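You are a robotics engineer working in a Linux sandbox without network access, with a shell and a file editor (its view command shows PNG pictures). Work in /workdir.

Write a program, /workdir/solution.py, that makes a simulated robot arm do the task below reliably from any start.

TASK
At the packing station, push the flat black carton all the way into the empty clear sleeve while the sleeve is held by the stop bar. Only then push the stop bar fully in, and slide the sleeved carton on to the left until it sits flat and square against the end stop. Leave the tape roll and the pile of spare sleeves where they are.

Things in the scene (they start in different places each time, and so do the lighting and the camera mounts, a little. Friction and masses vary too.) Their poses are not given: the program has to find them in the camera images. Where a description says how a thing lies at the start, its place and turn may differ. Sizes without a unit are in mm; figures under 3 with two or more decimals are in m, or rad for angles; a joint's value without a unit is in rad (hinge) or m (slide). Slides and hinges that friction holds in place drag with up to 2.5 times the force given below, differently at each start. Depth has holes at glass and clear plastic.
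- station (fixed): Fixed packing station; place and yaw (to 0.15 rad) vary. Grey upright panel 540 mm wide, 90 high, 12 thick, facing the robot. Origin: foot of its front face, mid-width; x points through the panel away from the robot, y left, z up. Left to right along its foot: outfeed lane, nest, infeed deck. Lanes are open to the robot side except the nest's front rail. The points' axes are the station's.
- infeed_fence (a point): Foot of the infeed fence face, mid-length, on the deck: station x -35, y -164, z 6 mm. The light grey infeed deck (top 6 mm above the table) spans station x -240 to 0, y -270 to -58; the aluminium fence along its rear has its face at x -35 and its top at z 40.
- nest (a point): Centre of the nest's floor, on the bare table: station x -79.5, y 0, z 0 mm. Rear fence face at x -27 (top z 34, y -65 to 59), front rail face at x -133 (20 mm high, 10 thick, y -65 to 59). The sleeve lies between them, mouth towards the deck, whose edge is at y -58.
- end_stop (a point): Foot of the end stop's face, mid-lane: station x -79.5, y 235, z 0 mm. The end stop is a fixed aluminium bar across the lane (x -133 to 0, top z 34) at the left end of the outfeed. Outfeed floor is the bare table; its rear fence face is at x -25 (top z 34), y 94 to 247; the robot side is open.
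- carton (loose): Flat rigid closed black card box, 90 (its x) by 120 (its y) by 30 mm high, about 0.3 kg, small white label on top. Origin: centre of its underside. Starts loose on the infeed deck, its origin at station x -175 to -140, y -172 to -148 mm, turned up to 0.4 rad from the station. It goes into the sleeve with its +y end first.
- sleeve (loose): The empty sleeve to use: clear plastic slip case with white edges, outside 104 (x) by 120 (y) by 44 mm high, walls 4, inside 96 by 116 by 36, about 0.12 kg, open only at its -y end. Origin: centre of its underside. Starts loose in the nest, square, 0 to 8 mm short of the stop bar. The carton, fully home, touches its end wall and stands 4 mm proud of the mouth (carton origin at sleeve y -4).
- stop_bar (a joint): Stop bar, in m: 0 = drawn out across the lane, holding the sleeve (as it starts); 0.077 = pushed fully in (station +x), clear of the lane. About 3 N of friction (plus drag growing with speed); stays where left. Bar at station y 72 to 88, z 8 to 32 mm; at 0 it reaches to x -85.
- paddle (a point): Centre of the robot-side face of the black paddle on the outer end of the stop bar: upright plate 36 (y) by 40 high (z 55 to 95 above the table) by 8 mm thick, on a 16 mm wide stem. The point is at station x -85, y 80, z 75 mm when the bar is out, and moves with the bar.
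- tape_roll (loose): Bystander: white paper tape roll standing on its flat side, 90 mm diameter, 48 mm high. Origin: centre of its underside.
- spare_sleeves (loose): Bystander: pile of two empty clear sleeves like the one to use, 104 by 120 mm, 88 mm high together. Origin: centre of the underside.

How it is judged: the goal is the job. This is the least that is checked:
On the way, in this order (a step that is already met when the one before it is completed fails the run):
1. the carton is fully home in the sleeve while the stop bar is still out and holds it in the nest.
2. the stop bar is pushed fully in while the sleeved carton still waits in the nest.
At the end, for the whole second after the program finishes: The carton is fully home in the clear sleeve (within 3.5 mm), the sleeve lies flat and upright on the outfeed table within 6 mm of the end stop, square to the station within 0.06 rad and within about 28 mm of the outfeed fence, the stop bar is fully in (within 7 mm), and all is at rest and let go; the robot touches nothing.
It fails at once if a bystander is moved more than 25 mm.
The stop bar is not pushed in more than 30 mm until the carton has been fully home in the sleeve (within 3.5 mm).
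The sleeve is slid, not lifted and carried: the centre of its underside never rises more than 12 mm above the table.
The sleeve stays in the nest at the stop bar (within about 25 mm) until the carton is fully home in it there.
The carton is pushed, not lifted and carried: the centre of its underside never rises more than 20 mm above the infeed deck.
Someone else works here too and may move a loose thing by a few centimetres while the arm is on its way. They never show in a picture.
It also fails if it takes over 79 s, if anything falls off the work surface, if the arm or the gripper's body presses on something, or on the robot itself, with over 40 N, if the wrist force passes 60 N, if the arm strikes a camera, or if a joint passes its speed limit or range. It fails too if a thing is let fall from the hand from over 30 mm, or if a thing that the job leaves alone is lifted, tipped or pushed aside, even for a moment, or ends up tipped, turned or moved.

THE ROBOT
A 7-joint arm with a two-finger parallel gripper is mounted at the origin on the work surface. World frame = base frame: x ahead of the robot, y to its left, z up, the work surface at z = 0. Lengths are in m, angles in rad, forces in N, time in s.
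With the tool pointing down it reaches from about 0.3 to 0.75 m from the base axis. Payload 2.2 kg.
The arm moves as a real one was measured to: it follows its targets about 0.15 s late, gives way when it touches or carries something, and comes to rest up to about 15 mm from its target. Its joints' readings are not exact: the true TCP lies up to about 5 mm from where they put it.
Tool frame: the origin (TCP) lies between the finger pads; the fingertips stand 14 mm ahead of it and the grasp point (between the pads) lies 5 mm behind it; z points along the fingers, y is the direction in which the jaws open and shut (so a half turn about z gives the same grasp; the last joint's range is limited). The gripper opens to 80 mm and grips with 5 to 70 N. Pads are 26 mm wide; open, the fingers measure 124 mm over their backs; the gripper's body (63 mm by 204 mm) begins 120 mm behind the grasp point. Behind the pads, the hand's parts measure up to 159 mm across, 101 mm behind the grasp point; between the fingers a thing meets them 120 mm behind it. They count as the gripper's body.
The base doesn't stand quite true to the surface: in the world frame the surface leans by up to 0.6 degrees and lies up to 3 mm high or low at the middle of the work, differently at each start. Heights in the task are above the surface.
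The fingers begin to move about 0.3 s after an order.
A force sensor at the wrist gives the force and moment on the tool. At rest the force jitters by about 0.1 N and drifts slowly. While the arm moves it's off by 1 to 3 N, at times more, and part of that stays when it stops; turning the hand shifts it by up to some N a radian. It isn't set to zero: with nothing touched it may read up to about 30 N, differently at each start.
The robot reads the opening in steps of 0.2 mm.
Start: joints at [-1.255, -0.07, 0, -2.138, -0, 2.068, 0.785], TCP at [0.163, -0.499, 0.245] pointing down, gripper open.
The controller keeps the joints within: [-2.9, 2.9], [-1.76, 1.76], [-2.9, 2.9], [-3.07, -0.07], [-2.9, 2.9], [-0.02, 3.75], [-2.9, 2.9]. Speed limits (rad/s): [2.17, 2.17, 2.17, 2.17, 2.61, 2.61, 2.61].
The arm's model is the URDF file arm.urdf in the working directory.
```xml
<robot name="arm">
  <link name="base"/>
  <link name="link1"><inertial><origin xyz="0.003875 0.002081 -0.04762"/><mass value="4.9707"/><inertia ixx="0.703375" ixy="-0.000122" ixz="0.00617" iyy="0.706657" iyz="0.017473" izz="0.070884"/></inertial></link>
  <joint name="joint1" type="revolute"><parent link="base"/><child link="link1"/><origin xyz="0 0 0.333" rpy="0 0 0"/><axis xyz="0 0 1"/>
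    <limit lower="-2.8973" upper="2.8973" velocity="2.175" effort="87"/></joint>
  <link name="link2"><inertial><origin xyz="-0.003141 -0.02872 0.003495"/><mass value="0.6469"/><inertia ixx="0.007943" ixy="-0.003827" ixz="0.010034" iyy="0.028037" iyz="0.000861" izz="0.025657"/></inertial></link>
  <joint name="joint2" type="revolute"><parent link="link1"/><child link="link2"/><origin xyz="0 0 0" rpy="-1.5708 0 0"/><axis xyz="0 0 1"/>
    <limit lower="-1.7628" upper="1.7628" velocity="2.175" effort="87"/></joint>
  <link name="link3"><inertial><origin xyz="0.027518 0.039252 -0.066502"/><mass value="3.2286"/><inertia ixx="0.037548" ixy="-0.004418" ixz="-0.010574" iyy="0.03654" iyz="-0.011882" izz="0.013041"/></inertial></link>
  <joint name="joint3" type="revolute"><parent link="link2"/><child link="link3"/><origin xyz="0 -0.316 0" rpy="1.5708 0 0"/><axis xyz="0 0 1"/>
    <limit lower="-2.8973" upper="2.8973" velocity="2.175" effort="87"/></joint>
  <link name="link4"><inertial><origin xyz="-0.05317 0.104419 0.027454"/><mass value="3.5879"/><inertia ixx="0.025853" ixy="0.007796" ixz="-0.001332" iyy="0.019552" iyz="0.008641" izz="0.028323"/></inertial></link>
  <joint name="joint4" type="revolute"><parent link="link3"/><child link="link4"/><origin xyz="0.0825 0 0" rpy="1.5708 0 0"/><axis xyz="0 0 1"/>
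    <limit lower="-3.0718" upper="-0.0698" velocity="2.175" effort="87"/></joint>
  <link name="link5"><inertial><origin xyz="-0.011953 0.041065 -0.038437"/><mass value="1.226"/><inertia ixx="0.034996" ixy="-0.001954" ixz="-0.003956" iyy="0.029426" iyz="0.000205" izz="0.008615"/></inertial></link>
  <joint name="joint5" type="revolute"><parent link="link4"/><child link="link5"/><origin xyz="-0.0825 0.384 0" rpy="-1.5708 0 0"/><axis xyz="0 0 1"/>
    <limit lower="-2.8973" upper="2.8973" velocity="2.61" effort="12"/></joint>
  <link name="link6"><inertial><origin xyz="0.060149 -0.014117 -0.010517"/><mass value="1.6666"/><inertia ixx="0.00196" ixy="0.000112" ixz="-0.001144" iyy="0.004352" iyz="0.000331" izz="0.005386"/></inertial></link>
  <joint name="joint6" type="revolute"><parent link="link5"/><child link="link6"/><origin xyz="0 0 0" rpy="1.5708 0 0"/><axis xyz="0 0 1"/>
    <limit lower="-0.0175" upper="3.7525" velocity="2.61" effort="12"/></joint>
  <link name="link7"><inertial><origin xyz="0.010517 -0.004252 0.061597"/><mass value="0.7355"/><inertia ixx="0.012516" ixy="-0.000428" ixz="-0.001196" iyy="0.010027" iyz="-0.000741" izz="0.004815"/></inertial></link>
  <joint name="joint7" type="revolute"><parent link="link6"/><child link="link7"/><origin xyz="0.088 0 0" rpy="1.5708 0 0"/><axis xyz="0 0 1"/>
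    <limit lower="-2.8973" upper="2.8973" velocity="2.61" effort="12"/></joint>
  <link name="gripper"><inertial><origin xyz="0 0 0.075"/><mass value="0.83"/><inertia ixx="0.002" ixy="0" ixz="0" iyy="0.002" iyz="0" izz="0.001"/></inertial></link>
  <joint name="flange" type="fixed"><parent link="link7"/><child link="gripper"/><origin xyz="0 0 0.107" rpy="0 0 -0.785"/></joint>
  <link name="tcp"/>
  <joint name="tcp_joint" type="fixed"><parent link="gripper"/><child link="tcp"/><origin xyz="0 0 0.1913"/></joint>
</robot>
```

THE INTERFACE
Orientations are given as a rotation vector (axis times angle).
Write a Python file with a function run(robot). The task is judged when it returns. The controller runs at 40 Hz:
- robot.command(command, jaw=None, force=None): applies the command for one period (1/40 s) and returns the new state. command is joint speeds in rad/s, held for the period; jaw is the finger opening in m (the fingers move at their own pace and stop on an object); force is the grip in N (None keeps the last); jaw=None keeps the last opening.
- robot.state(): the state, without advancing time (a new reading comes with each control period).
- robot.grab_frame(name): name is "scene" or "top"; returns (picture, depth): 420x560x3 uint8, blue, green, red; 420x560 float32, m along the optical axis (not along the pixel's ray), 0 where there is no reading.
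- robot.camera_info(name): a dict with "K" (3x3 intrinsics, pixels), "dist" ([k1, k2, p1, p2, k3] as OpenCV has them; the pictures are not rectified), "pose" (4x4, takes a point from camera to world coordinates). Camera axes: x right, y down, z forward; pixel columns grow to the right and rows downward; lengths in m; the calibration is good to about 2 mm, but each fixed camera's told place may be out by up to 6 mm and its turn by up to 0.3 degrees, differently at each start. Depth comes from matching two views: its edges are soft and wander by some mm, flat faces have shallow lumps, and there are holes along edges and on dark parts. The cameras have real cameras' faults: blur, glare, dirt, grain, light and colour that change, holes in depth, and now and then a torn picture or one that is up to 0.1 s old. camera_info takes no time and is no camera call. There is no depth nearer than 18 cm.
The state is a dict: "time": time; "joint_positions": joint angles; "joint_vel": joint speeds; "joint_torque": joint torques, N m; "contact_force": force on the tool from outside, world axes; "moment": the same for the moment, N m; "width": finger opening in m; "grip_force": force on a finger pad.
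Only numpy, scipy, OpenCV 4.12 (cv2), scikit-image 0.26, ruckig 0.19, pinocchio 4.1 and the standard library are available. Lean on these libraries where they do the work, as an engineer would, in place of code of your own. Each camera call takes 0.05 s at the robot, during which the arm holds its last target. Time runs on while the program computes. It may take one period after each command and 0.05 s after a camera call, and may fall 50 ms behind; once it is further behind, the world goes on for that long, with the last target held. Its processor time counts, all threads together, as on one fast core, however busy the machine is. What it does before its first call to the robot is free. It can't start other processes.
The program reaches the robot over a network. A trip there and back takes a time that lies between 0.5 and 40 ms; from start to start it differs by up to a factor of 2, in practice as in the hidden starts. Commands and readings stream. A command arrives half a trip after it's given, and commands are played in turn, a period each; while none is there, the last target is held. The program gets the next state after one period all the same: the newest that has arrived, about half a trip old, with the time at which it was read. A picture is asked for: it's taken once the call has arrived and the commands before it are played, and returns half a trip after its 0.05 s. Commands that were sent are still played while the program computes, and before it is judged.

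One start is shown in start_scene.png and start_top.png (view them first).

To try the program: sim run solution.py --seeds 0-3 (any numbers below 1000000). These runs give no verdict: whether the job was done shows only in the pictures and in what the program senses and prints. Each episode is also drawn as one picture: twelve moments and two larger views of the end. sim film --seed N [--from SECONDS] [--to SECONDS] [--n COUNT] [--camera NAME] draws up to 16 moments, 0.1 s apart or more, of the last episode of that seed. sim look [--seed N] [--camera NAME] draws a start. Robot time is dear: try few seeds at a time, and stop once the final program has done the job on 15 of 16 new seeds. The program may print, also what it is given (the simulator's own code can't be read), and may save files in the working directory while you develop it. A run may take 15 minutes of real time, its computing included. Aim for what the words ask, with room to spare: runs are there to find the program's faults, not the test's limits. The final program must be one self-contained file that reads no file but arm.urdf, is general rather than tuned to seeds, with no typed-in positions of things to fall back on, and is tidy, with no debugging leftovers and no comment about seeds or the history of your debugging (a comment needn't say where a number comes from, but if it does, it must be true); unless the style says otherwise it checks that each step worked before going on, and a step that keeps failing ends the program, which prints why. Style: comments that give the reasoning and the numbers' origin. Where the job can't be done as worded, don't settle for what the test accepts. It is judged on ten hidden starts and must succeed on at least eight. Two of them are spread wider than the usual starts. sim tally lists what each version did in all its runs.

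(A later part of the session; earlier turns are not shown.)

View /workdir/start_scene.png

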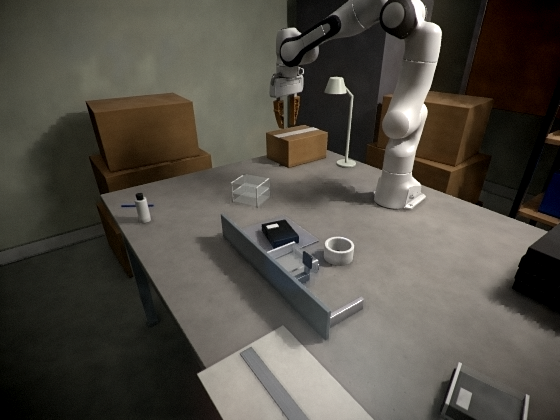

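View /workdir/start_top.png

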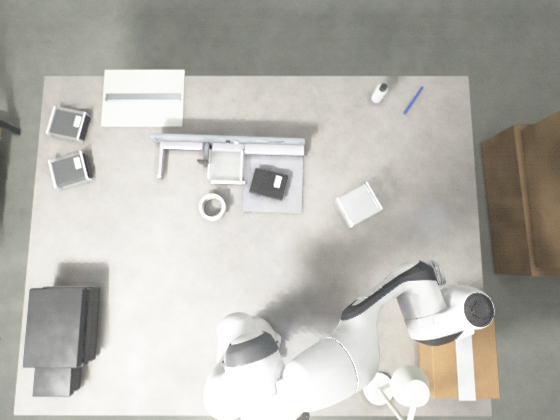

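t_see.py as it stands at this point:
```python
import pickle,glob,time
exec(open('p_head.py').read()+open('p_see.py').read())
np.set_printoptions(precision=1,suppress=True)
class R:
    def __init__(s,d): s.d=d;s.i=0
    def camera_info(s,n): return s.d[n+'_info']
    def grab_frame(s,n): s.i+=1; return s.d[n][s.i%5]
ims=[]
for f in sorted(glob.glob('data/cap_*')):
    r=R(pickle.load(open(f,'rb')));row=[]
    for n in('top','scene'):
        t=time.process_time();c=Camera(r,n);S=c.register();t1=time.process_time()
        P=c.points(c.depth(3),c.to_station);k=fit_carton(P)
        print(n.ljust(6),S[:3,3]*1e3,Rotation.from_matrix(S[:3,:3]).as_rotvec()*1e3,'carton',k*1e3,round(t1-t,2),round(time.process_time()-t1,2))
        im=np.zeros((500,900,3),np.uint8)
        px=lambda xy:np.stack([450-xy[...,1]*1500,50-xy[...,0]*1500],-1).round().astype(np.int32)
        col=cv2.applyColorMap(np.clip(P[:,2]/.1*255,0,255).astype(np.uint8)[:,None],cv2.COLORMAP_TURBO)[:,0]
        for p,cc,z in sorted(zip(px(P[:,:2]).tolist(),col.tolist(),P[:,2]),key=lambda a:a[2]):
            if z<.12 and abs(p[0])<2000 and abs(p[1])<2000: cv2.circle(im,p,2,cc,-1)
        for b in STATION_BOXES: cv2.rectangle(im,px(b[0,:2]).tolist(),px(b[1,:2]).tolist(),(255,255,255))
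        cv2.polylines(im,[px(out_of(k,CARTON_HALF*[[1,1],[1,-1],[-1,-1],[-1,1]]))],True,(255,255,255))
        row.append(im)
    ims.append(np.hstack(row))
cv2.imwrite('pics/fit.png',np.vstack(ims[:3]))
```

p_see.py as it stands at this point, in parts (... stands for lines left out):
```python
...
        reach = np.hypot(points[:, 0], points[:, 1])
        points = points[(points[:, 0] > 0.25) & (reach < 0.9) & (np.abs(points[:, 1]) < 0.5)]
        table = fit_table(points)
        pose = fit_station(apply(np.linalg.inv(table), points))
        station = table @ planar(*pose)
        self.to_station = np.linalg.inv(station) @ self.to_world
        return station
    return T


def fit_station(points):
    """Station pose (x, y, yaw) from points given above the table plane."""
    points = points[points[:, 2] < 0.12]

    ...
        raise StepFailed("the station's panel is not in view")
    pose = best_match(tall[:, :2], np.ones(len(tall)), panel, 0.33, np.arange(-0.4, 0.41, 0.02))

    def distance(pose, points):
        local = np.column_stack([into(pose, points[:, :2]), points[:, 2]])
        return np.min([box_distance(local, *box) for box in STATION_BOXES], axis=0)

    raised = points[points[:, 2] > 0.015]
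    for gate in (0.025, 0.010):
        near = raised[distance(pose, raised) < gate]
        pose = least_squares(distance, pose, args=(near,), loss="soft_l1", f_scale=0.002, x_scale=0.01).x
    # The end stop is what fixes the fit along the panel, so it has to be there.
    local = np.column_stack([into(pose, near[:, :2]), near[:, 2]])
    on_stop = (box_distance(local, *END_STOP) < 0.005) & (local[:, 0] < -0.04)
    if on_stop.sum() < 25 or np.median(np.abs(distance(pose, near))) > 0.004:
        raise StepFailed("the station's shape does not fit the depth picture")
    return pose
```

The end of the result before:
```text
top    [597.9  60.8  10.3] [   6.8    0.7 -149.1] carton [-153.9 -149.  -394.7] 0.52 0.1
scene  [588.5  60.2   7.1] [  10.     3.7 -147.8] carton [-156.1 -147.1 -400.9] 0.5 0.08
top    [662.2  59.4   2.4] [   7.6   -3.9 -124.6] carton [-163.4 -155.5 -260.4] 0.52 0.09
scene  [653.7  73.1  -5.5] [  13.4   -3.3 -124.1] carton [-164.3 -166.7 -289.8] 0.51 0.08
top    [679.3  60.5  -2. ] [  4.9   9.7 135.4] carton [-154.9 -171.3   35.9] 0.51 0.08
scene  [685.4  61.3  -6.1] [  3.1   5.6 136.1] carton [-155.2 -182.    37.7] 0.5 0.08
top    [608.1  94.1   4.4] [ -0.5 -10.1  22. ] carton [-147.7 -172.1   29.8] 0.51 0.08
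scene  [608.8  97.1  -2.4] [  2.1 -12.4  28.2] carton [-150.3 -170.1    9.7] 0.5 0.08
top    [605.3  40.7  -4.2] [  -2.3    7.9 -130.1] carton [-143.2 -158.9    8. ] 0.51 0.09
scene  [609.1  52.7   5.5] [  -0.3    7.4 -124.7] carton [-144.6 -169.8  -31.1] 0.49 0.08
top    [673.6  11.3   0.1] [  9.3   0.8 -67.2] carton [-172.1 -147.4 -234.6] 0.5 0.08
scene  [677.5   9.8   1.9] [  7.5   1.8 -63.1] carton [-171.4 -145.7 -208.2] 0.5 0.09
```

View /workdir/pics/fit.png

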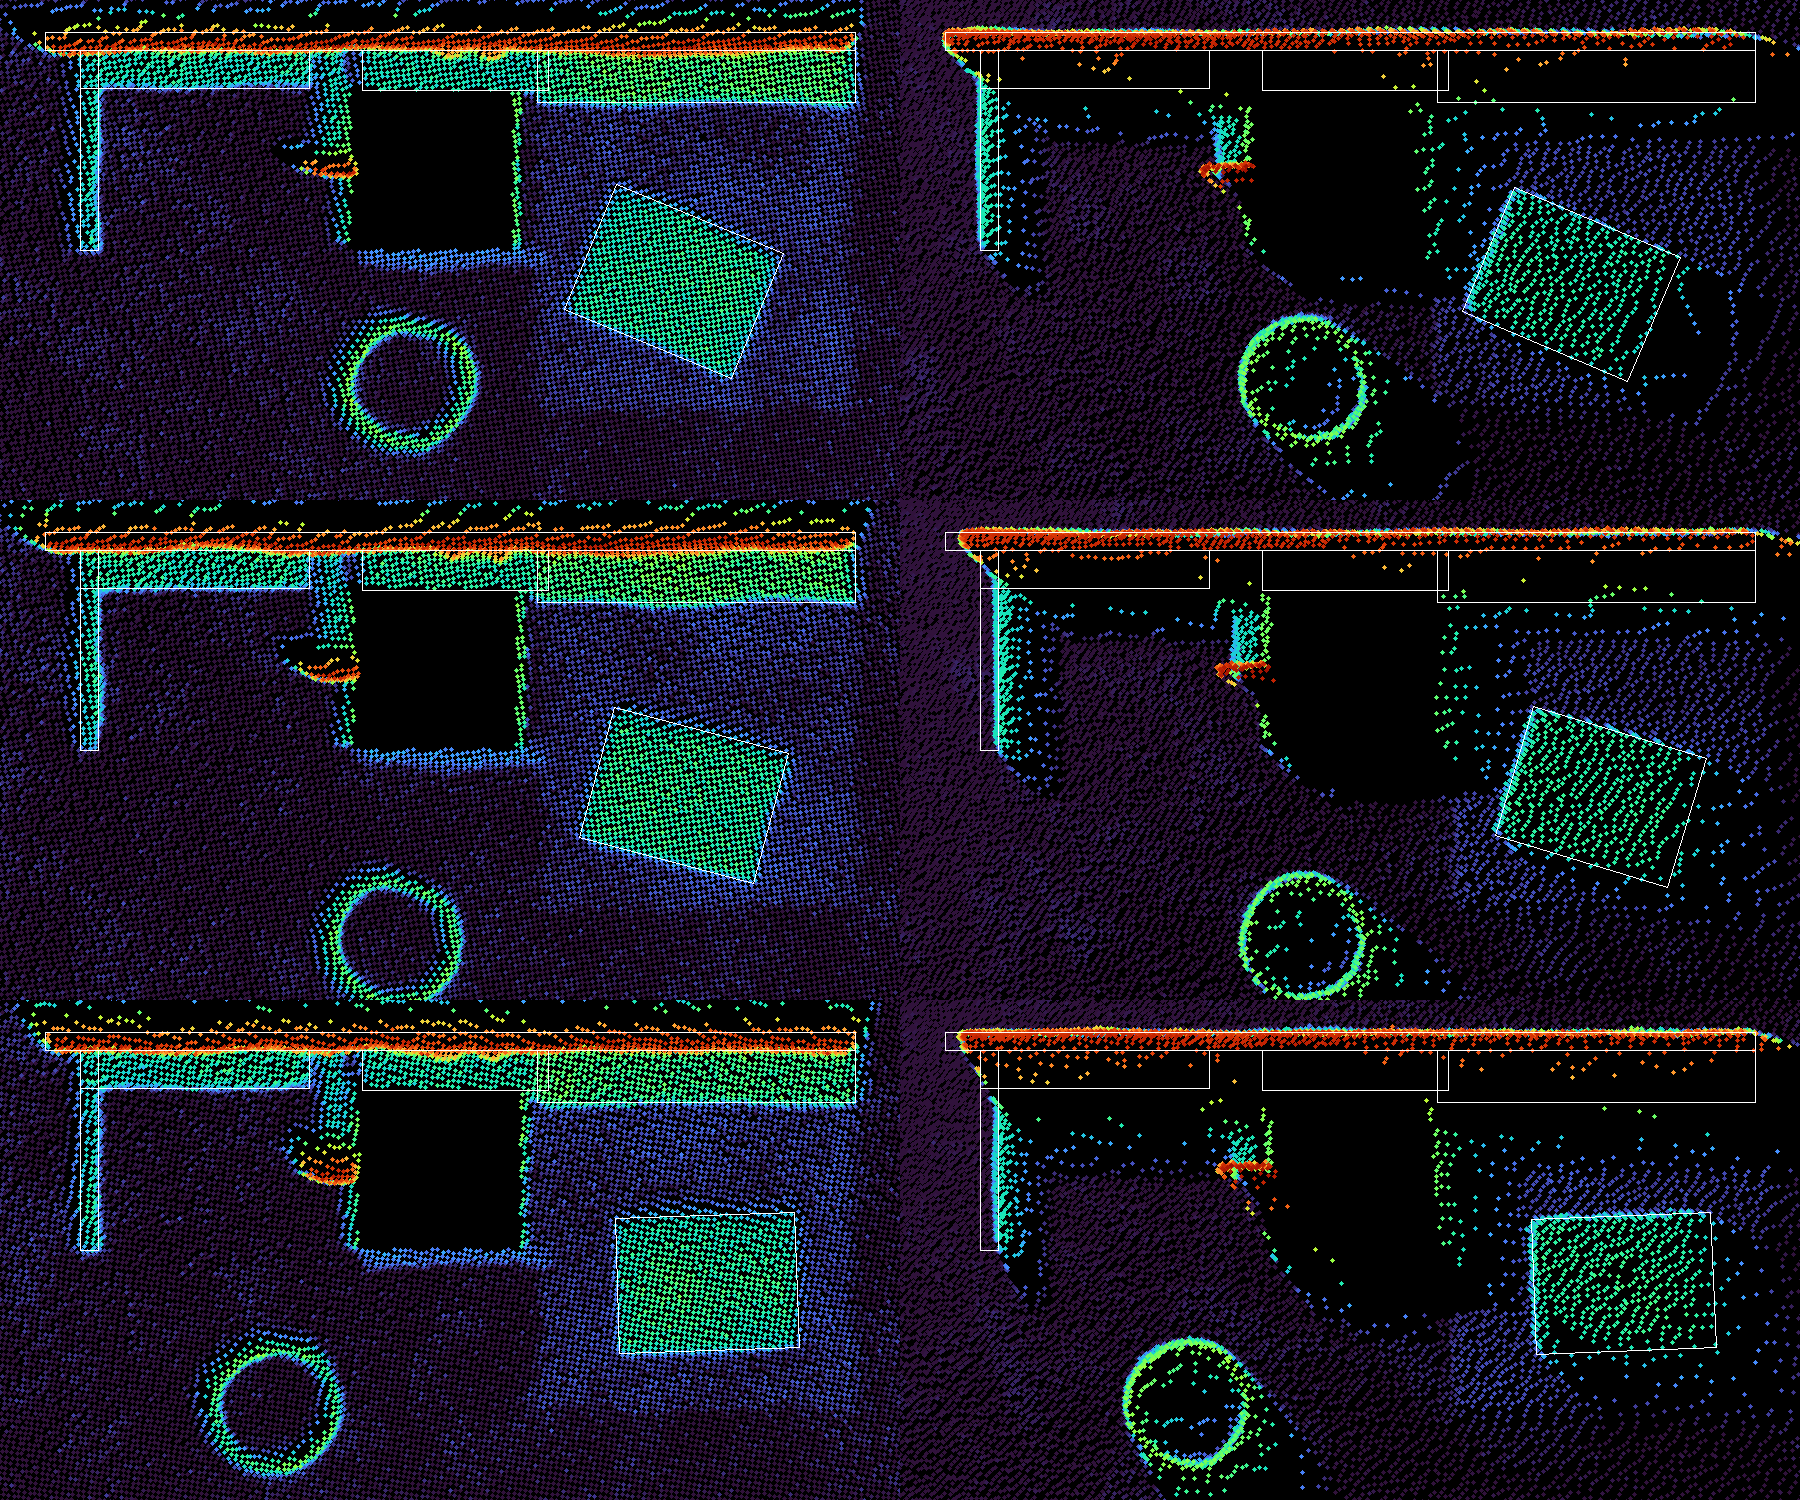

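```bash
cd /workdir; python3 - <<'E'
s=open('p_see.py').read()
s=s.replace("""        pose = fit_station(apply(np.linalg.inv(table), points))
""","""        to_table = np.linalg.inv(table)
        pose = fit_station(apply(to_table, points), apply(to_table, self.to_world[:3, 3]))
""")
s=s.replace('''def fit_station(points):
    """Station pose (x, y, yaw) from points given above the table plane."""''','''def fit_station(points, eye):
    """Station pose (x, y, yaw) from points seen from eye, both relative to the table plane."""''')
s=s.replace('''    def distance(pose, points):
        local = np.column_stack([into(pose, points[:, :2]), points[:, 2]])
        return np.min([box_distance(local, *box) for box in STATION_BOXES], axis=0)
''','''    # Only faces turned to the camera may take points. Otherwise the near face of a
    # 12 mm plate fits the model's far face just as well.
    eye = np.append(into(pose, eye[:2]), eye[2])
    faces = []
    for box in STATION_BOXES:
        for axis in range(3):
            if not box[0, axis] <= eye[axis] <= box[1, axis]:
                faces.append(box.copy())
                faces[-1][:, axis] = np.clip(eye[axis], *box[:, axis])

    def distance(pose, points):
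        local = np.column_stack([into(pose, points[:, :2]), points[:, 2]])
        return np.min([box_distance(local, *face) for face in faces], axis=0)
''')
s=s.replace('''    raised = points[points[:, 2] > 0.015]
''','''    raised = points[points[:, 2] > 0.015]
    raised = raised[distance(pose, raised) < 0.04]
''').replace("np.median(np.abs(distance(pose, near)))","np.median(distance(pose, near))").replace('loss="soft_l1", f_scale=0.002, x_scale=0.01)','loss="cauchy", f_scale=0.003,\n                             x_scale=0.01, ftol=1e-5)')
open('p_see.py','w').write(s)
E
python3 t_see.py
cat > p_arm.py <<'E'
# ---------------------------------------------------------------- arm

class Arm:
    """Moves the fingertips in the station's frame, with the tool pointing down.

    A hand pose is (x, y, z, yaw): the point between the fingertips, and the hand's turn.
    At yaw 0 the jaws open along station y, at pi/2 along station x.
    """

    def __init__(self, robot, model, station):
        self.robot, self.model, self.station = robot, model, station.copy()
        self.data = model.createData()
        self.tcp = model.getFrameId("tcp")
        self.state = robot.state()
        self.q_ref = np.array(self.state["joint_positions"])
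        self.q_sent = self.q_ref.copy()
        self.trim = np.zeros(7)
        self.history = deque([self.q_ref.copy()] * LAG_STEPS, maxlen=LAG_STEPS)
        self.forces = deque([np.array(self.state["contact_force"])], maxlen=8)
        self.jaw = None
        self.goal = self.pose()

    def pose(self):
        """The hand's pose by the joint readings."""
        pin.framesForwardKinematics(self.model, self.data, np.array(self.state["joint_positions"]))
        T = np.linalg.inv(self.station) @ self.data.oMf[self.tcp].homogeneous
        return np.append(T[:3, 3] + TIP * T[:3, 2], np.arctan2(T[1, 0], T[0, 0]))

    def force(self, samples=2):
        """Recent mean force on the tool in station axes, sensor offset included."""
        return np.mean(list(self.forces)[-samples:], axis=0) @ self.station[:3, :3]

    def solve(self, goal):
        """Joint angles for a hand pose close to the last one, by Newton steps."""
        T = self.station @ planar(goal[0], goal[1], goal[3]) @ np.diag([1, -1, -1, 1.0])
        position = T[:3, 3] + goal[2] * self.station[:3, 2] - TIP * T[:3, 2]
        q = self.q_ref.copy()
        free = [0, 1, 3, 4, 5, 6]  # joint 3 stays as it starts, which keeps the elbow up
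        for _ in range(3):
            J = pin.computeFrameJacobian(self.model, self.data, q, self.tcp, pin.LOCAL_WORLD_ALIGNED)
            now = pin.updateFramePlacement(self.model, self.data, self.tcp)
            error = np.append(position - now.translation, pin.log3(T[:3, :3] @ now.rotation.T))
            q[free] += np.linalg.solve(J[:, free], error)
        if np.any(q < self.model.lowerPositionLimit + 0.05) or np.any(q > self.model.upperPositionLimit - 0.05):
            raise StepFailed("a hand pose is out of the arm's reach")
        return q

    def step(self, goal, trim=True):
        """Command one period towards a hand pose.

        The arm settles up to 15 mm off its target, so the error against the reference
        of one lag ago is integrated into a trim on the joint targets.
        """
        self.goal = np.array(goal, float)
        self.q_ref = self.solve(self.goal)
        if trim:
            error = self.history[0] - self.state["joint_positions"]
            self.trim = np.clip(self.trim + TRIM_GAIN * DT * error, -TRIM_LIMIT, TRIM_LIMIT)
        self.history.append(self.q_ref)
        speed = np.clip((self.q_ref + self.trim - self.q_sent) / DT, -JOINT_SPEED, JOINT_SPEED)
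        self.q_sent += speed * DT
        self.state = self.robot.command(speed, jaw=self.jaw, force=20)
        self.forces.append(np.array(self.state["contact_force"]))

    def hold(self, seconds, trim=True):
        for _ in range(round(seconds / DT)):
            self.step(self.goal, trim)

    def path(self, goal, speed):
        """Jerk-limited straight line from the last commanded pose, one pose per period."""
        start, delta = self.goal, goal - self.goal
        length = max(np.linalg.norm(delta[:3]), abs(delta[3]) * speed / TURN_SPEED, 1e-5)
        request, plan = InputParameter(1), Trajectory(1)
        request.current_position, request.target_position = [0.0], [length]
        request.max_velocity, request.max_acceleration, request.max_jerk = [speed], [0.8], [5.0]
        Ruckig(1).calculate(request, plan)
        for t in np.arange(DT, plan.duration + DT, DT):
            yield start + delta * plan.at_time(min(t, plan.duration))[0][0] / length

    def move(self, goal, speed=0.3):
        for pose in self.path(np.array(goal, float), speed):
            self.step(pose)
E
cat >> p_head.py <<'E'
from collections import deque
DT=0.025; LAG_STEPS=7; TRIM_GAIN=2.0; TRIM_LIMIT=0.06; JOINT_SPEED=1.6; TURN_SPEED=1.2; TIP=0.014
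E
cat > p_t1.py <<'E'
import pickle,time
def run(robot):
    model=pin.buildModelFromUrdf('arm.urdf')
    cams=[Camera(robot,n) for n in('top','scene')]
    S=[c.register() for c in cams]
    st=S[0]
    look=lambda:[print(robot.state()['time'],fit_carton(c.points(c.depth(3),c.to_station))) for c in cams]
    look()
    a=Arm(robot,model,st);log=[];fr=[]
    os=a.step
    def step(g,trim=True):
        os(g,trim);log.append(np.r_[a.state['time'],a.goal,a.pose(),a.force(1),a.trim,a.state['joint_positions'],a.q_ref])
    a.step=step
    a.jaw=0.06
    a.move([-.24,-.16,.15,0]);a.hold(1);look()
    fr.append([robot.grab_frame(n) for n in('top','scene')])
    a.move([-.24,-.16,.06,0],.15);a.hold(1);look()
    fr.append([robot.grab_frame(n) for n in('top','scene')])
    a.move([-.16,-.16,.06,0],.04);a.hold(.5)
    a.jaw=0.02
    a.move([-.08,-.26,.07,np.pi/2]);a.hold(1)
    a.move([-.08,-.06,.07,np.pi/2],.05);a.hold(.5)
    a.move([-.08,-.06,.2,np.pi/2]);a.move([0,.3,.25,2.5]);a.hold(.5)
    fr.append([robot.grab_frame(n) for n in('top','scene')])
    a.move([0,.3,.25,.95]);a.hold(.5)
    fr.append([robot.grab_frame(n) for n in('top','scene')]);look()
    pickle.dump((np.array(log),fr),open('data/t1.pkl','wb'))
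E
cat p_head.py p_see.py p_arm.py p_t1.py > t1.py; sim run t1.py --seeds 1; ls pics
cat > pl.py <<'E'
import pickle,numpy as np,cv2
L,fr=pickle.load(open('data/t1.pkl','rb'))
np.set_printoptions(precision=1,suppress=True,linewidth=200)
for i in range(8,len(L),8): print('%.2f'%L[i,0],L[i,1:5]*1e3,(L[i,5:9]-L[i-6,1:5])*1e3,L[i,9:12],L[i,12:19]*1e3)
cv2.imwrite('pics/t1.png',np.vstack([np.hstack([cv2.resize(x[0],None,fx=1.5,fy=1.5) for x in f]) for f in fr]))
E
python3 pl.py
```

View /workdir/pics/t1.png

```text
top    [598.   60.7  10.3] [   6.8    0.7 -149.7] carton [-153.9 -149.  -394.1] 0.56 0.09
scene  [588.6  60.2   7.1] [  10.     3.7 -147.9] carton [-156.1 -147.2 -400.8] 0.57 0.08
top    [662.1  59.2   2.4] [   7.6   -3.9 -124.7] carton [-163.3 -155.3 -260.3] 0.53 0.08
scene  [652.4  62.2  -5.6] [  13.4   -3.3 -124.7] carton [-164.3 -155.9 -289.2] 0.59 0.09
top    [679.3  60.7  -2. ] [  4.9   9.7 134.9] carton [-154.8 -171.6   36.4] 0.56 0.09
scene  [686.8  50.5  -6.2] [  3.1   5.6 135.8] carton [-155.2 -171.2   38. ] 0.61 0.08
top    [608.3  94.2   4.4] [ -0.5 -10.1  23.1] carton [-148.1 -172.1   28.7] 0.55 0.09
scene  [608.8  97.   -2.4] [  2.1 -12.4  28. ] carton [-150.3 -170.     9.9] 0.61 0.09
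top    [605.3  40.4  -4.2] [  -2.3    7.9 -130.3] carton [-143.2 -158.7    8.1] 0.54 0.09
scene  [607.8  41.7   5.5] [  -0.3    7.4 -125.2] carton [-144.6 -158.8  -30.6] 0.58 0.08
top    [673.5  11.3   0.1] [  9.3   0.8 -67. ] carton [-172.1 -147.3 -234.9] 0.57 0.08
scene  [677.5   9.9   1.9] [  7.5   1.9 -63.4] carton [-171.4 -145.8 -207.8] 0.6 0.09
seed 1: ran (25.06 s, 0.55 s of it while the program computed)
  peaks (forces smoothed over 0.04 s; joint_speed as a share of its limit): {'wrist_N': 1.92, 'joint_speed': 0.53}
  printed:
    1.075 [-0.15504202 -0.17202358  0.03513797]
    1.2333 [-0.1551375  -0.17106479  0.03623175]
    4.5417 None
    4.7 [-0.15552802 -0.17067959  0.04373943]
    6.9167 None
    7.075 [-0.15536509 -0.17093932  0.03327508]
    23.4417 [-0.15547753 -0.17197836  0.02415067]
    23.6 [-0.15574394 -0.17065777  0.03048655]
seed 1 drawn, picture: /workdir/pics/film_7_1.png
1 run
film_7_1.png
fit.png
scenea.png
sceneb.png
topa.png
topb.png
1.62 [ -582.   -477.4   227.9 -1362.1] [ 0.8 -0.   0.1  1. ] [-0.2 -4.4 -2.2] [ 0.4  0.5 -0.1  0.7 -1.  -0.8  0.9]
1.82 [ -553.7  -451.2   221.5 -1249.6] [  2.5  -3.4  -2.  -15.9] [-0.9 -5.1 -1.3] [ 2.2 -0.3 -1.   0.5 -4.9 -2.6  2. ]
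2.02 [ -511.1  -411.7   211.8 -1080. ] [  6.5  -2.8  -5.1 -32.3] [-0.1 -5.5 -3. ] [  5.1 -13.   -4.9 -11.1  -8.6   2.7  -6.8]
2.22 [-467.8 -371.4  201.9 -907.2] [  6.3   3.9  -1.3 -30.7] [ 2.  -4.3 -3. ] [  7.9 -29.8 -11.9 -28.8 -12.   18.7 -22.5]
2.42 [-424.4 -331.2  192.  -734.4] [  1.6   5.7   0.1 -20.2] [ 0.7 -5.  -1.3] [ 10.9 -37.4 -19.4 -39.1 -15.1  33.9 -35.8]
2.62 [-381.  -290.9  182.1 -561.7] [-0.6  4.3 -0.6 -9.6] [ 1.7 -3.4 -0.7] [ 16.  -36.7 -26.9 -39.3 -17.6  39.9 -42.7]
2.82 [-337.6 -250.6  172.2 -388.9] [-1.2  3.3  0.9 -2.5] [ 0.6 -3.8 -1.3] [ 21.6 -32.3 -34.2 -34.4 -19.4  38.6 -45.5]
3.02 [-294.3 -210.4  162.4 -216.2] [-3.6  3.6  5.4  0.3] [ 1.4 -3.4 -1.9] [ 26.  -20.8 -39.9 -25.1 -20.6  35.  -46.2]
3.22 [-257.  -175.7  153.9  -67.5] [-5.9  3.   3.7 -0.3] [ 1.8 -2.1 -2.9] [ 28.4  -3.2 -42.6 -10.  -21.1  28.3 -46.1]
3.42 [-241.  -160.9  150.2   -3.9] [-3.3  0.5  0.8  3.3] [ 2.8 -1.4 -1.6] [ 28.6  11.4 -42.4   5.1 -20.8  19.2 -45.9]
3.62 [-240. -160.  150.   -0.] [ 0.6 -4.7 -2.7 14.8] [ 1.8 -2.2 -2.9] [ 25.8  15.  -38.2  11.5 -19.3  12.1 -42.3]
3.82 [-240. -160.  150.   -0.] [ 2.3 -7.6 -2.2 19.3] [ 1.2 -2.1 -2.4] [ 22.2  11.1 -30.7  10.9 -17.3   5.7 -32.6]
4.02 [-240. -160.  150.   -0.] [ 2.8 -6.8 -2.1 21.3] [ 0.8 -2.1 -2.4] [ 18.2   6.5 -22.5   9.  -15.3  -0.8 -21.7]
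4.22 [-240. -160.  150.   -0.] [ 3.3 -5.8 -2.1 23.6] [ 0.9 -2.4 -2.3] [ 13.4   2.  -14.3   7.1 -13.2  -7.2 -10.9]
4.42 [-240. -160.  150.   -0.] [ 3.9 -4.4 -2.1 24.6] [ 0.9 -2.4 -2.2] [  8.2  -2.6  -6.9   5.3 -11.2 -13.6  -0.1]
5.04 [-240.  -160.   149.6   -0. ] [ 3.2 -2.  -2.5 13.3] [ 0.9 -2.3 -1.9] [  3.1  -7.1  -1.1   3.4  -9.1 -19.3   7.4]
5.24 [-240.  -160.   134.5   -0. ] [ 2.6 -1.6 -1.2 10.6] [ 1.4 -2.2 -1.6] [ -2.  -11.5   3.9   1.4  -7.1 -23.3  10.9]
5.44 [-240.  -160.   104.8   -0. ] [-7.2  3.2  7.2  7.3] [ 0.9 -2.3 -1.5] [ -7.2 -10.7   8.6  -1.2  -5.  -17.6  12.7]
5.64 [-240.  -160.    75.2   -0. ] [-9.5  4.5  4.7  5. ] [ 1.6 -2.2 -2.4] [-12.2  -1.8  12.9  -1.7  -3.    2.1  12.9]
5.84 [-240.  -160.    60.3   -0. ] [-5.5  2.1  0.   3.2] [ 1.1 -2.3 -2.9] [-16.4   3.2  16.4  -1.   -0.8  15.8  12.1]
6.04 [-240. -160.   60.   -0.] [-1.2 -0.2 -3.3  2.2] [ 1.1 -2.7 -2.7] [-18.9   1.6  18.5  -2.2   1.4  21.5  11.2]
6.24 [-240. -160.   60.   -0.] [ 1.3 -1.2 -2.4  1.9] [ 0.9 -2.2 -2.1] [-20.   -2.3  19.6  -4.2   3.6  21.2  10.1]
6.44 [-240. -160.   60.   -0.] [ 1.4 -1.3 -2.3  1.7] [ 0.7 -2.2 -2.3] [-20.3  -6.2  19.9  -6.4   5.9  19.6   9. ]
6.64 [-240. -160.   60.   -0.] [ 1.5 -1.4 -2.2  1.5] [ 0.7 -2.2 -2.2] [-20.4 -10.1  20.   -8.6   8.1  18.    7.8]
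6.84 [-240. -160.   60.   -0.] [ 1.9 -1.6 -1.2  1.5] [ 0.9 -2.1 -2.4] [-20.3 -13.5  20.  -10.8  10.3  16.4   6.7]
7.46 [-238.4 -160.    60.    -0. ] [ 2.3 -1.8 -0.4  1.5] [ 1.2 -2.5 -2. ] [-20.2 -16.1  19.9 -13.   12.5  14.8   5.5]
7.66 [-230.6 -160.    60.    -0. ] [-0.2 -1.  -0.1  1.6] [ 0.6 -2.7 -2.2] [-19.9 -17.9  19.7 -14.4  14.7  12.9   4.5]
7.86 [-222.6 -160.    60.    -0. ] [-1.6 -0.5  3.8  1.2] [ 0.8 -2.3 -2.3] [-17.5 -14.   17.9  -9.9  16.6   9.    4.1]
8.06 [-214.6 -160.    60.    -0. ] [-1.6 -0.9  6.6  0.2] [ 0.4 -1.6 -1.7] [-12.6  -3.5  13.9  -0.4  17.8   2.2   4.3]
8.26 [-206.6 -160.    60.    -0. ] [ 0.1 -1.5  3.4 -0.4] [ 0.5 -2.6 -2.1] [-5.8  7.3  8.4 10.3 18.6 -7.5  4.9]
8.46 [-198.6 -160.    60.    -0. ] [ 1.9 -0.3  0.1  0.2] [ 1.  -2.3 -2.4] [  0.7  12.5   2.7  18.   19.1 -18.8   5.2]
8.66 [-190.6 -160.    60.    -0. ] [ 2.   0.6 -0.2  0.6] [ 0.7 -2.3 -2.3] [  6.1  13.7  -3.   21.7  19.3 -26.9   5. ]
8.86 [-182.6 -160.    60.    -0. ] [1.2 1.2 0.2 0.8] [ 0.8 -2.7 -1.7] [ 11.1  14.2  -8.7  23.2  19.4 -30.8   4.6]
9.06 [-174.6 -160.    60.    -0. ] [0.5 1.1 0.1 0.7] [ 1.4 -2.6 -2.4] [ 15.7  14.7 -14.   24.1  19.5 -32.5   4.3]
9.26 [-166.6 -160.    60.    -0. ] [ 0.1  0.7 -0.1  0.5] [ 1.1 -2.2 -2. ] [ 18.9  15.  -17.5  24.8  19.6 -33.2   4.2]
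9.46 [-160.1 -160.    60.    -0. ] [-0.1  0.5 -0.1  0.5] [ 1.  -2.3 -2.5] [ 20.4  15.2 -19.3  25.2  19.7 -33.6   4.1]
9.66 [-160. -160.   60.   -0.] [ 0.5  0.2 -0.8  0.4] [ 1.2 -2.5 -1.9] [ 20.9  15.1 -20.   25.4  19.7 -33.7   4. ]
9.86 [-160. -160.   60.   -0.] [ 0.5 -0.5 -1.2 -0.6] [ 0.8 -2.4 -2. ] [ 20.7  13.1 -19.9  23.4  19.8 -32.7   3.9]
10.06 [-160.  -160.    60.     0.1] [ 0.5 -0.5 -1.2 -0.6] [ 0.8 -2.3 -2. ] [ 20.4  10.8 -19.5  21.1  19.9 -31.4   3.7]
10.26 [-158.1 -162.4   60.2   37.1] [ 0.5 -0.4 -1.1 -1.9] [ 0.9 -2.4 -2. ] [ 20.1   8.5 -19.1  18.8  19.9 -30.1   3.6]
10.46 [-150.1 -172.3   61.2  193.4] [ -0.    1.5   0.8 -30.2] [ 1.1 -1.9 -1.9] [ 19.2   7.4 -18.5  17.7  20.  -29.5  -2.3]
10.66 [-138.2 -187.3   62.7  429. ] [ -1.6   2.    3.4 -53.1] [ 0.2 -2.2 -1.9] [ 14.8  11.4 -15.5  21.4  19.9 -31.  -20.1]
10.86 [-125.9 -202.6   64.3  669. ] [ -1.8   0.5   2.1 -52.7] [ 0.1 -0.9 -1.5] [  6.7  17.7  -8.5  28.1  19.8 -34.4 -43.7]
11.06 [-113.7 -217.9   65.8  909. ] [ -1.6  -1.4  -0.1 -34.9] [-1.1 -1.2 -1.6] [ -0.6  21.5  -1.1  33.5  19.5 -38.6 -60. ]
11.26 [-101.5 -233.1   67.3 1149. ] [ -1.6  -1.7  -0.4 -22.2] [ 0.3 -0.9 -1.7] [ -7.2  23.    6.2  36.9  19.1 -41.8 -60. ]
11.46 [ -89.5 -248.1   68.8 1383.8] [ -1.7  -0.7  -0.2 -19.3] [-0.4 -1.3 -2.3] [-13.2  24.3  13.   39.5  18.6 -43.9 -60. ]
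11.66 [ -81.7 -257.8   69.8 1536.5] [ -1.7  -0.   -0.5 -19.1] [-1.6 -2.  -2.1] [-17.2  25.9  17.4  42.5  18.  -45.4 -60. ]
11.86 [ -80.  -260.    70.  1570.8] [-0.3 -0.1 -1.8 -0. ] [-1.6 -1.5 -1.8] [-18.5  25.9  19.2  43.4  17.3 -45.6 -60. ]
12.06 [ -80.  -260.    70.  1570.8] [ 1.6  0.6 -2.  25.7] [-1.3 -1.3 -2.1] [-18.3  22.4  19.   39.5  16.6 -43.  -54.6]
12.26 [ -80.  -260.    70.  1570.8] [ 2.   0.7 -1.6 28.6] [-1.5 -1.1 -2.1] [-17.9  17.9  18.   33.3  15.9 -38.9 -43.4]
12.46 [ -80.  -260.    70.  1570.8] [ 1.7  0.1 -1.6 27.6] [-1.6 -1.3 -1.8] [-17.4  13.3  17.   27.   15.2 -34.6 -32. ]
12.66 [ -80.  -260.    70.  1570.8] [ 1.5 -0.3 -1.6 26.9] [-1.7 -1.2 -1.8] [-16.4   8.8  16.   20.7  14.5 -30.4 -20.6]
12.86 [ -80.  -260.    70.  1570.8] [ 1.4 -0.3 -1.6 23.1] [-1.6 -1.1 -1.8] [-15.3   4.2  14.9  14.4  13.8 -26.1  -9.6]
13.06 [ -80.  -256.2   70.  1570.8] [ 1.5 -0.4 -1.6 14.1] [-1.6 -1.2 -1.9] [-14.2  -0.3  13.9   8.   13.2 -21.9  -1.2]
13.26 [ -80.  -246.2   70.  1570.8] [ 3.  -2.1 -2.   6.4] [-0.9 -1.2 -2.2] [-12.2  -5.7  12.2   0.3  12.5 -17.1   4. ]
13.46 [ -80.  -236.3   70.  1570.8] [ 2.8 -0.  -2.5  2.8] [-1.3 -1.7 -2. ] [ -6.5 -14.3   7.  -12.   11.9  -9.4   7.3]
13.66 [ -80.  -226.2   70.  1570.8] [-0.   2.8 -0.6  1.2] [-0.8 -1.4 -1.9] [ -1.  -21.5   0.9 -23.5  11.3   1.4   8.7]
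13.86 [ -80.  -216.2   70.  1570.8] [-2.2  3.5  0.6  0.1] [-1.3 -1.1 -2.6] [  4.1 -25.   -5.2 -31.5  10.9  14.3   9.1]
14.06 [ -80.  -206.2   70.  1570.8] [-1.7  3.  -0.1 -0.3] [-1.3 -1.4 -2. ] [  9.4 -26.3 -11.3 -35.6  10.5  24.    9.2]
14.26 [ -80.  -196.2   70.  1570.8] [-1.   2.  -0.4 -0.5] [-1.6 -1.6 -1.6] [ 14.2 -26.9 -16.8 -37.1  10.3  28.8   9.1]
14.46 [ -80.  -186.2   70.  1570.8] [-0.7  1.  -0.1 -0.6] [-1.6 -0.7 -2.5] [ 17.5 -26.9 -20.4 -37.3  10.1  30.7   9.1]
14.66 [ -80.  -176.3   70.  1570.8] [-0.5  0.4  0.  -0.5] [-1.2 -1.3 -2.1] [ 19.1 -26.5 -22.2 -36.8  10.   31.3   9. ]
14.86 [ -80.  -166.2   70.  1570.8] [-0.5  0.1 -0.1 -0.4] [-1.3 -1.2 -1.8] [ 19.8 -26.  -22.8 -36.1  10.   31.2   8.9]
15.06 [ -80.  -156.2   70.  1570.8] [-0.4 -0.1 -0.1 -0.3] [-1.3 -1.1 -2.1] [ 20.  -25.7 -23.  -35.4  10.1  31.    8.8]
15.26 [ -80.  -146.2   70.  1570.8] [-0.3 -0.2 -0.1 -0.1] [-1.3 -1.  -2.6] [ 20.1 -25.4 -23.  -34.9  10.3  30.7   8.6]
15.46 [ -80.  -136.2   70.  1570.8] [-0.3 -0.2 -0.1 -0. ] [-1.5 -1.5 -2. ] [ 20.1 -25.2 -22.9 -34.5  10.5  30.5   8.5]
15.66 [ -80.  -126.2   70.  1570.8] [-0.3 -0.3 -0.1  0.1] [-1.7 -1.  -2.4] [ 20.1 -25.1 -22.8 -34.1  10.9  30.2   8.3]
15.86 [ -80.  -116.2   70.  1570.8] [-0.3 -0.3 -0.1  0.1] [-1.9 -1.3 -2.2] [ 20.  -24.9 -22.6 -33.7  11.4  30.    8.1]
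16.06 [ -80.  -106.2   70.  1570.8] [-0.3 -0.4 -0.1  0.2] [-1.7 -1.9 -2.6] [ 20.  -24.7 -22.5 -33.4  12.   29.8   7.9]
16.26 [ -80.   -96.2   70.  1570.8] [-0.3 -0.4 -0.1  0.3] [-1.3 -1.  -2.1] [ 20.  -24.6 -22.4 -33.1  12.6  29.7   7.6]
16.46 [ -80.   -86.2   70.  1570.8] [-0.3 -0.5 -0.1  0.4] [-1.4 -1.2 -2.4] [ 19.9 -24.5 -22.2 -32.7  13.4  29.5   7.3]
16.66 [ -80.   -76.3   70.  1570.8] [-0.3 -0.5 -0.1  0.5] [-1.7 -1.4 -2. ] [ 19.9 -24.3 -22.1 -32.4  14.3  29.3   6.9]
16.86 [ -80.   -66.2   70.  1570.8] [-0.2 -0.5 -0.1  0.5] [-1.1 -1.1 -2.5] [ 19.8 -24.2 -22.  -32.2  15.3  29.1   6.5]
17.06 [ -80.   -60.    70.  1570.8] [-0.2 -0.6 -0.   0.5] [-1.5 -1.2 -2.2] [ 19.8 -24.1 -21.8 -31.9  16.3  28.9   6.1]
17.26 [ -80.   -60.    70.  1570.8] [-0.4 -0.1  0.1 -0.2] [-1.6 -1.  -2.2] [ 19.6 -23.8 -21.7 -31.5  17.2  28.7   5.6]
17.46 [ -80.   -60.    70.  1570.8] [-0.6 -1.8  0.2 -3.4] [-1.3 -1.4 -2.1] [ 19.  -23.1 -20.6 -30.6  17.9  28.2   4.7]
17.66 [ -80.   -60.    70.4 1570.8] [-0.6 -1.5  0.2 -3.6] [-1.5 -1.2 -2.3] [ 18.3 -22.4 -19.  -29.7  18.3  27.7   3.9]
17.86 [ -80.   -60.    86.1 1570.8] [-0.  -1.1 -0.3 -3. ] [-0.9 -1.  -2.6] [ 17.4 -21.8 -17.4 -28.7  18.5  27.    3. ]
18.06 [ -80.   -60.   130.8 1570.8] [ 7.1 -1.9 -3.4 -2.7] [-0.7 -0.6 -3.7] [ 16.3 -22.4 -15.8 -26.2  18.6  19.    2.2]
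18.26 [ -80.   -60.   178.5 1570.8] [ 8.5 -1.7  1.5 -2.4] [-0.3 -1.  -1.4] [ 15.  -22.8 -14.3 -20.3  18.5  -2.    1.4]
18.46 [ -80.   -60.   199.  1570.8] [ 0.6  0.4  8.  -2.2] [-1.8 -1.3 -0.2] [ 13.5 -15.8 -12.7 -12.4  18.2 -17.    0.8]
18.66 [ -79.9  -59.7  200.  1571.7] [-5.1  1.4  3.  -2.1] [-1.4 -1.4 -1.9] [ 11.8  -4.5 -11.1  -1.5  17.3 -23.9   0.2]
18.86 [ -76.5  -44.5  202.2 1610.9] [-5.8  1.3 -1.2 -3.8] [-1.7 -2.1 -2.1] [ 10.1   4.5  -9.5  10.1  16.5 -28.2  -0.5]
19.06 [ -66.6    0.4  208.4 1726.7] [ -3.    1.7  -1.  -21. ] [-2.3 -3.1 -2.8] [  9.   10.   -8.3  19.4  15.7 -32.4  -4.3]
19.26 [ -53.7   58.3  216.4 1876. ] [ -2.    6.8   0.8 -30. ] [-0.9 -2.5 -2.5] [  8.9  14.4 -10.4  26.   15.1 -36.2 -16.6]
19.46 [ -40.8  116.3  224.5 2025.8] [ -3.1   7.2   1.  -24.9] [-1.5 -2.1 -1.9] [  8.2  20.  -14.6  33.3  15.  -40.6 -32.6]
19.66 [ -27.9  174.3  232.5 2175.6] [ -3.5   2.6  -0.1 -15.8] [-3.7 -2.2 -1.8] [  9.   26.3 -18.8  42.4  15.1 -46.1 -44.4]
19.86 [ -15.   232.3  240.6 2325.4] [-4.2  1.  -0.8 -7.1] [-2.5 -2.5 -2.6] [ 11.6  33.2 -23.1  53.7  15.5 -52.8 -50.6]
20.06 [  -4.4  280.4  247.3 2449.3] [-6.1  0.3 -1.5 -2.2] [-3.9 -1.1 -1.2] [ 14.1  41.9 -27.3  60.   16.1 -60.  -53.8]
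20.26 [  -0.2  299.2  249.9 2497.9] [-8.9 -1.8 -9.2  5.7] [-1.9 -0.8 -1.7] [ 15.5  52.6 -30.3  60.   16.9 -60.  -55. ]
20.46 [   0.  300.  250. 2500.] [ -5.8  -4.9 -20.   18.7] [-2.  -2.2 -3.1] [ 14.5  55.1 -29.5  60.   17.7 -60.  -50.8]
20.66 [   0.  300.  250. 2500.] [ -2.7  -6.4 -17.9  22.2] [-3.1 -3.  -2.4] [ 13.1  45.  -25.8  58.8  18.6 -55.9 -40.7]
20.86 [   0.  300.  250. 2500.] [ 0.5 -3.9 -9.5 22.3] [-2.7 -2.8 -2.2] [ 11.7  32.7 -21.6  50.   18.9 -47.3 -29.8]
21.17 [   0.   300.   250.  2482.1] [ 1.7 -2.2 -6.6 23.1] [-2.5 -2.7 -2.3] [ 10.   20.5 -17.3  35.7  18.  -38.  -18.8]
21.37 [   0.   300.   250.  2357.3] [ 1.9 -1.8 -4.9 26.6] [-2.6 -2.8 -2.2] [  8.2   8.3 -13.   20.5  16.7 -28.8  -7.4]
21.57 [   0.  300.  250. 2131.] [ 2.1 -1.  -1.3 40.9] [-2.9 -2.8 -2. ] [  6.3  -2.3  -8.7   5.2  15.3 -19.5   7. ]
21.77 [   0.  300.  250. 1891.] [ 1.6 -0.1  0.2 47.7] [-2.  -2.1 -1.8] [  4.2 -11.3  -4.7 -10.1  13.8 -10.3  26.7]
21.97 [   0.  300.  250. 1651.] [-0.3 -0.1 -0.1 33.9] [-2.2 -1.7 -2.6] [  2.  -19.   -1.2 -23.6  12.3  -1.   44.3]
22.17 [   0.  300.  250. 1411.] [-2.4 -0.6  0.2 18.5] [-1.  -0.8 -2.2] [ -0.1 -24.5   1.9 -33.7  10.9   8.3  55.5]
22.37 [   0.   300.   250.  1172.9] [-3.6 -0.9  0.4  8.1] [-1.4 -1.1 -2.1] [ -2.3 -27.5   4.8 -40.2   9.4  17.4  60. ]
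22.57 [   0.   300.   250.  1000.6] [-2.7 -0.4 -0.   5.3] [-0.  -0.8 -2.1] [ -4.4 -28.8   7.7 -43.7   8.   24.5  60. ]
22.77 [  0.  300.  250.  950.5] [ -1.8   0.   -0.2 -10.6] [-0.2 -1.3 -1.7] [ -6.6 -29.3  10.4 -45.1   6.5  28.5  59.3]
22.97 [  0. 300. 250. 950.] [ -1.2   0.2  -0.1 -34.9] [-0.  -0.9 -1.9] [ -8.7 -29.3  13.2 -45.3   5.1  30.4  50.8]
23.17 [  0. 300. 250. 950.] [ -0.8   0.4  -0.  -38. ] [-0.1 -1.1 -1.9] [-10.9 -28.9  15.9 -44.8   3.6  31.2  36.2]
```

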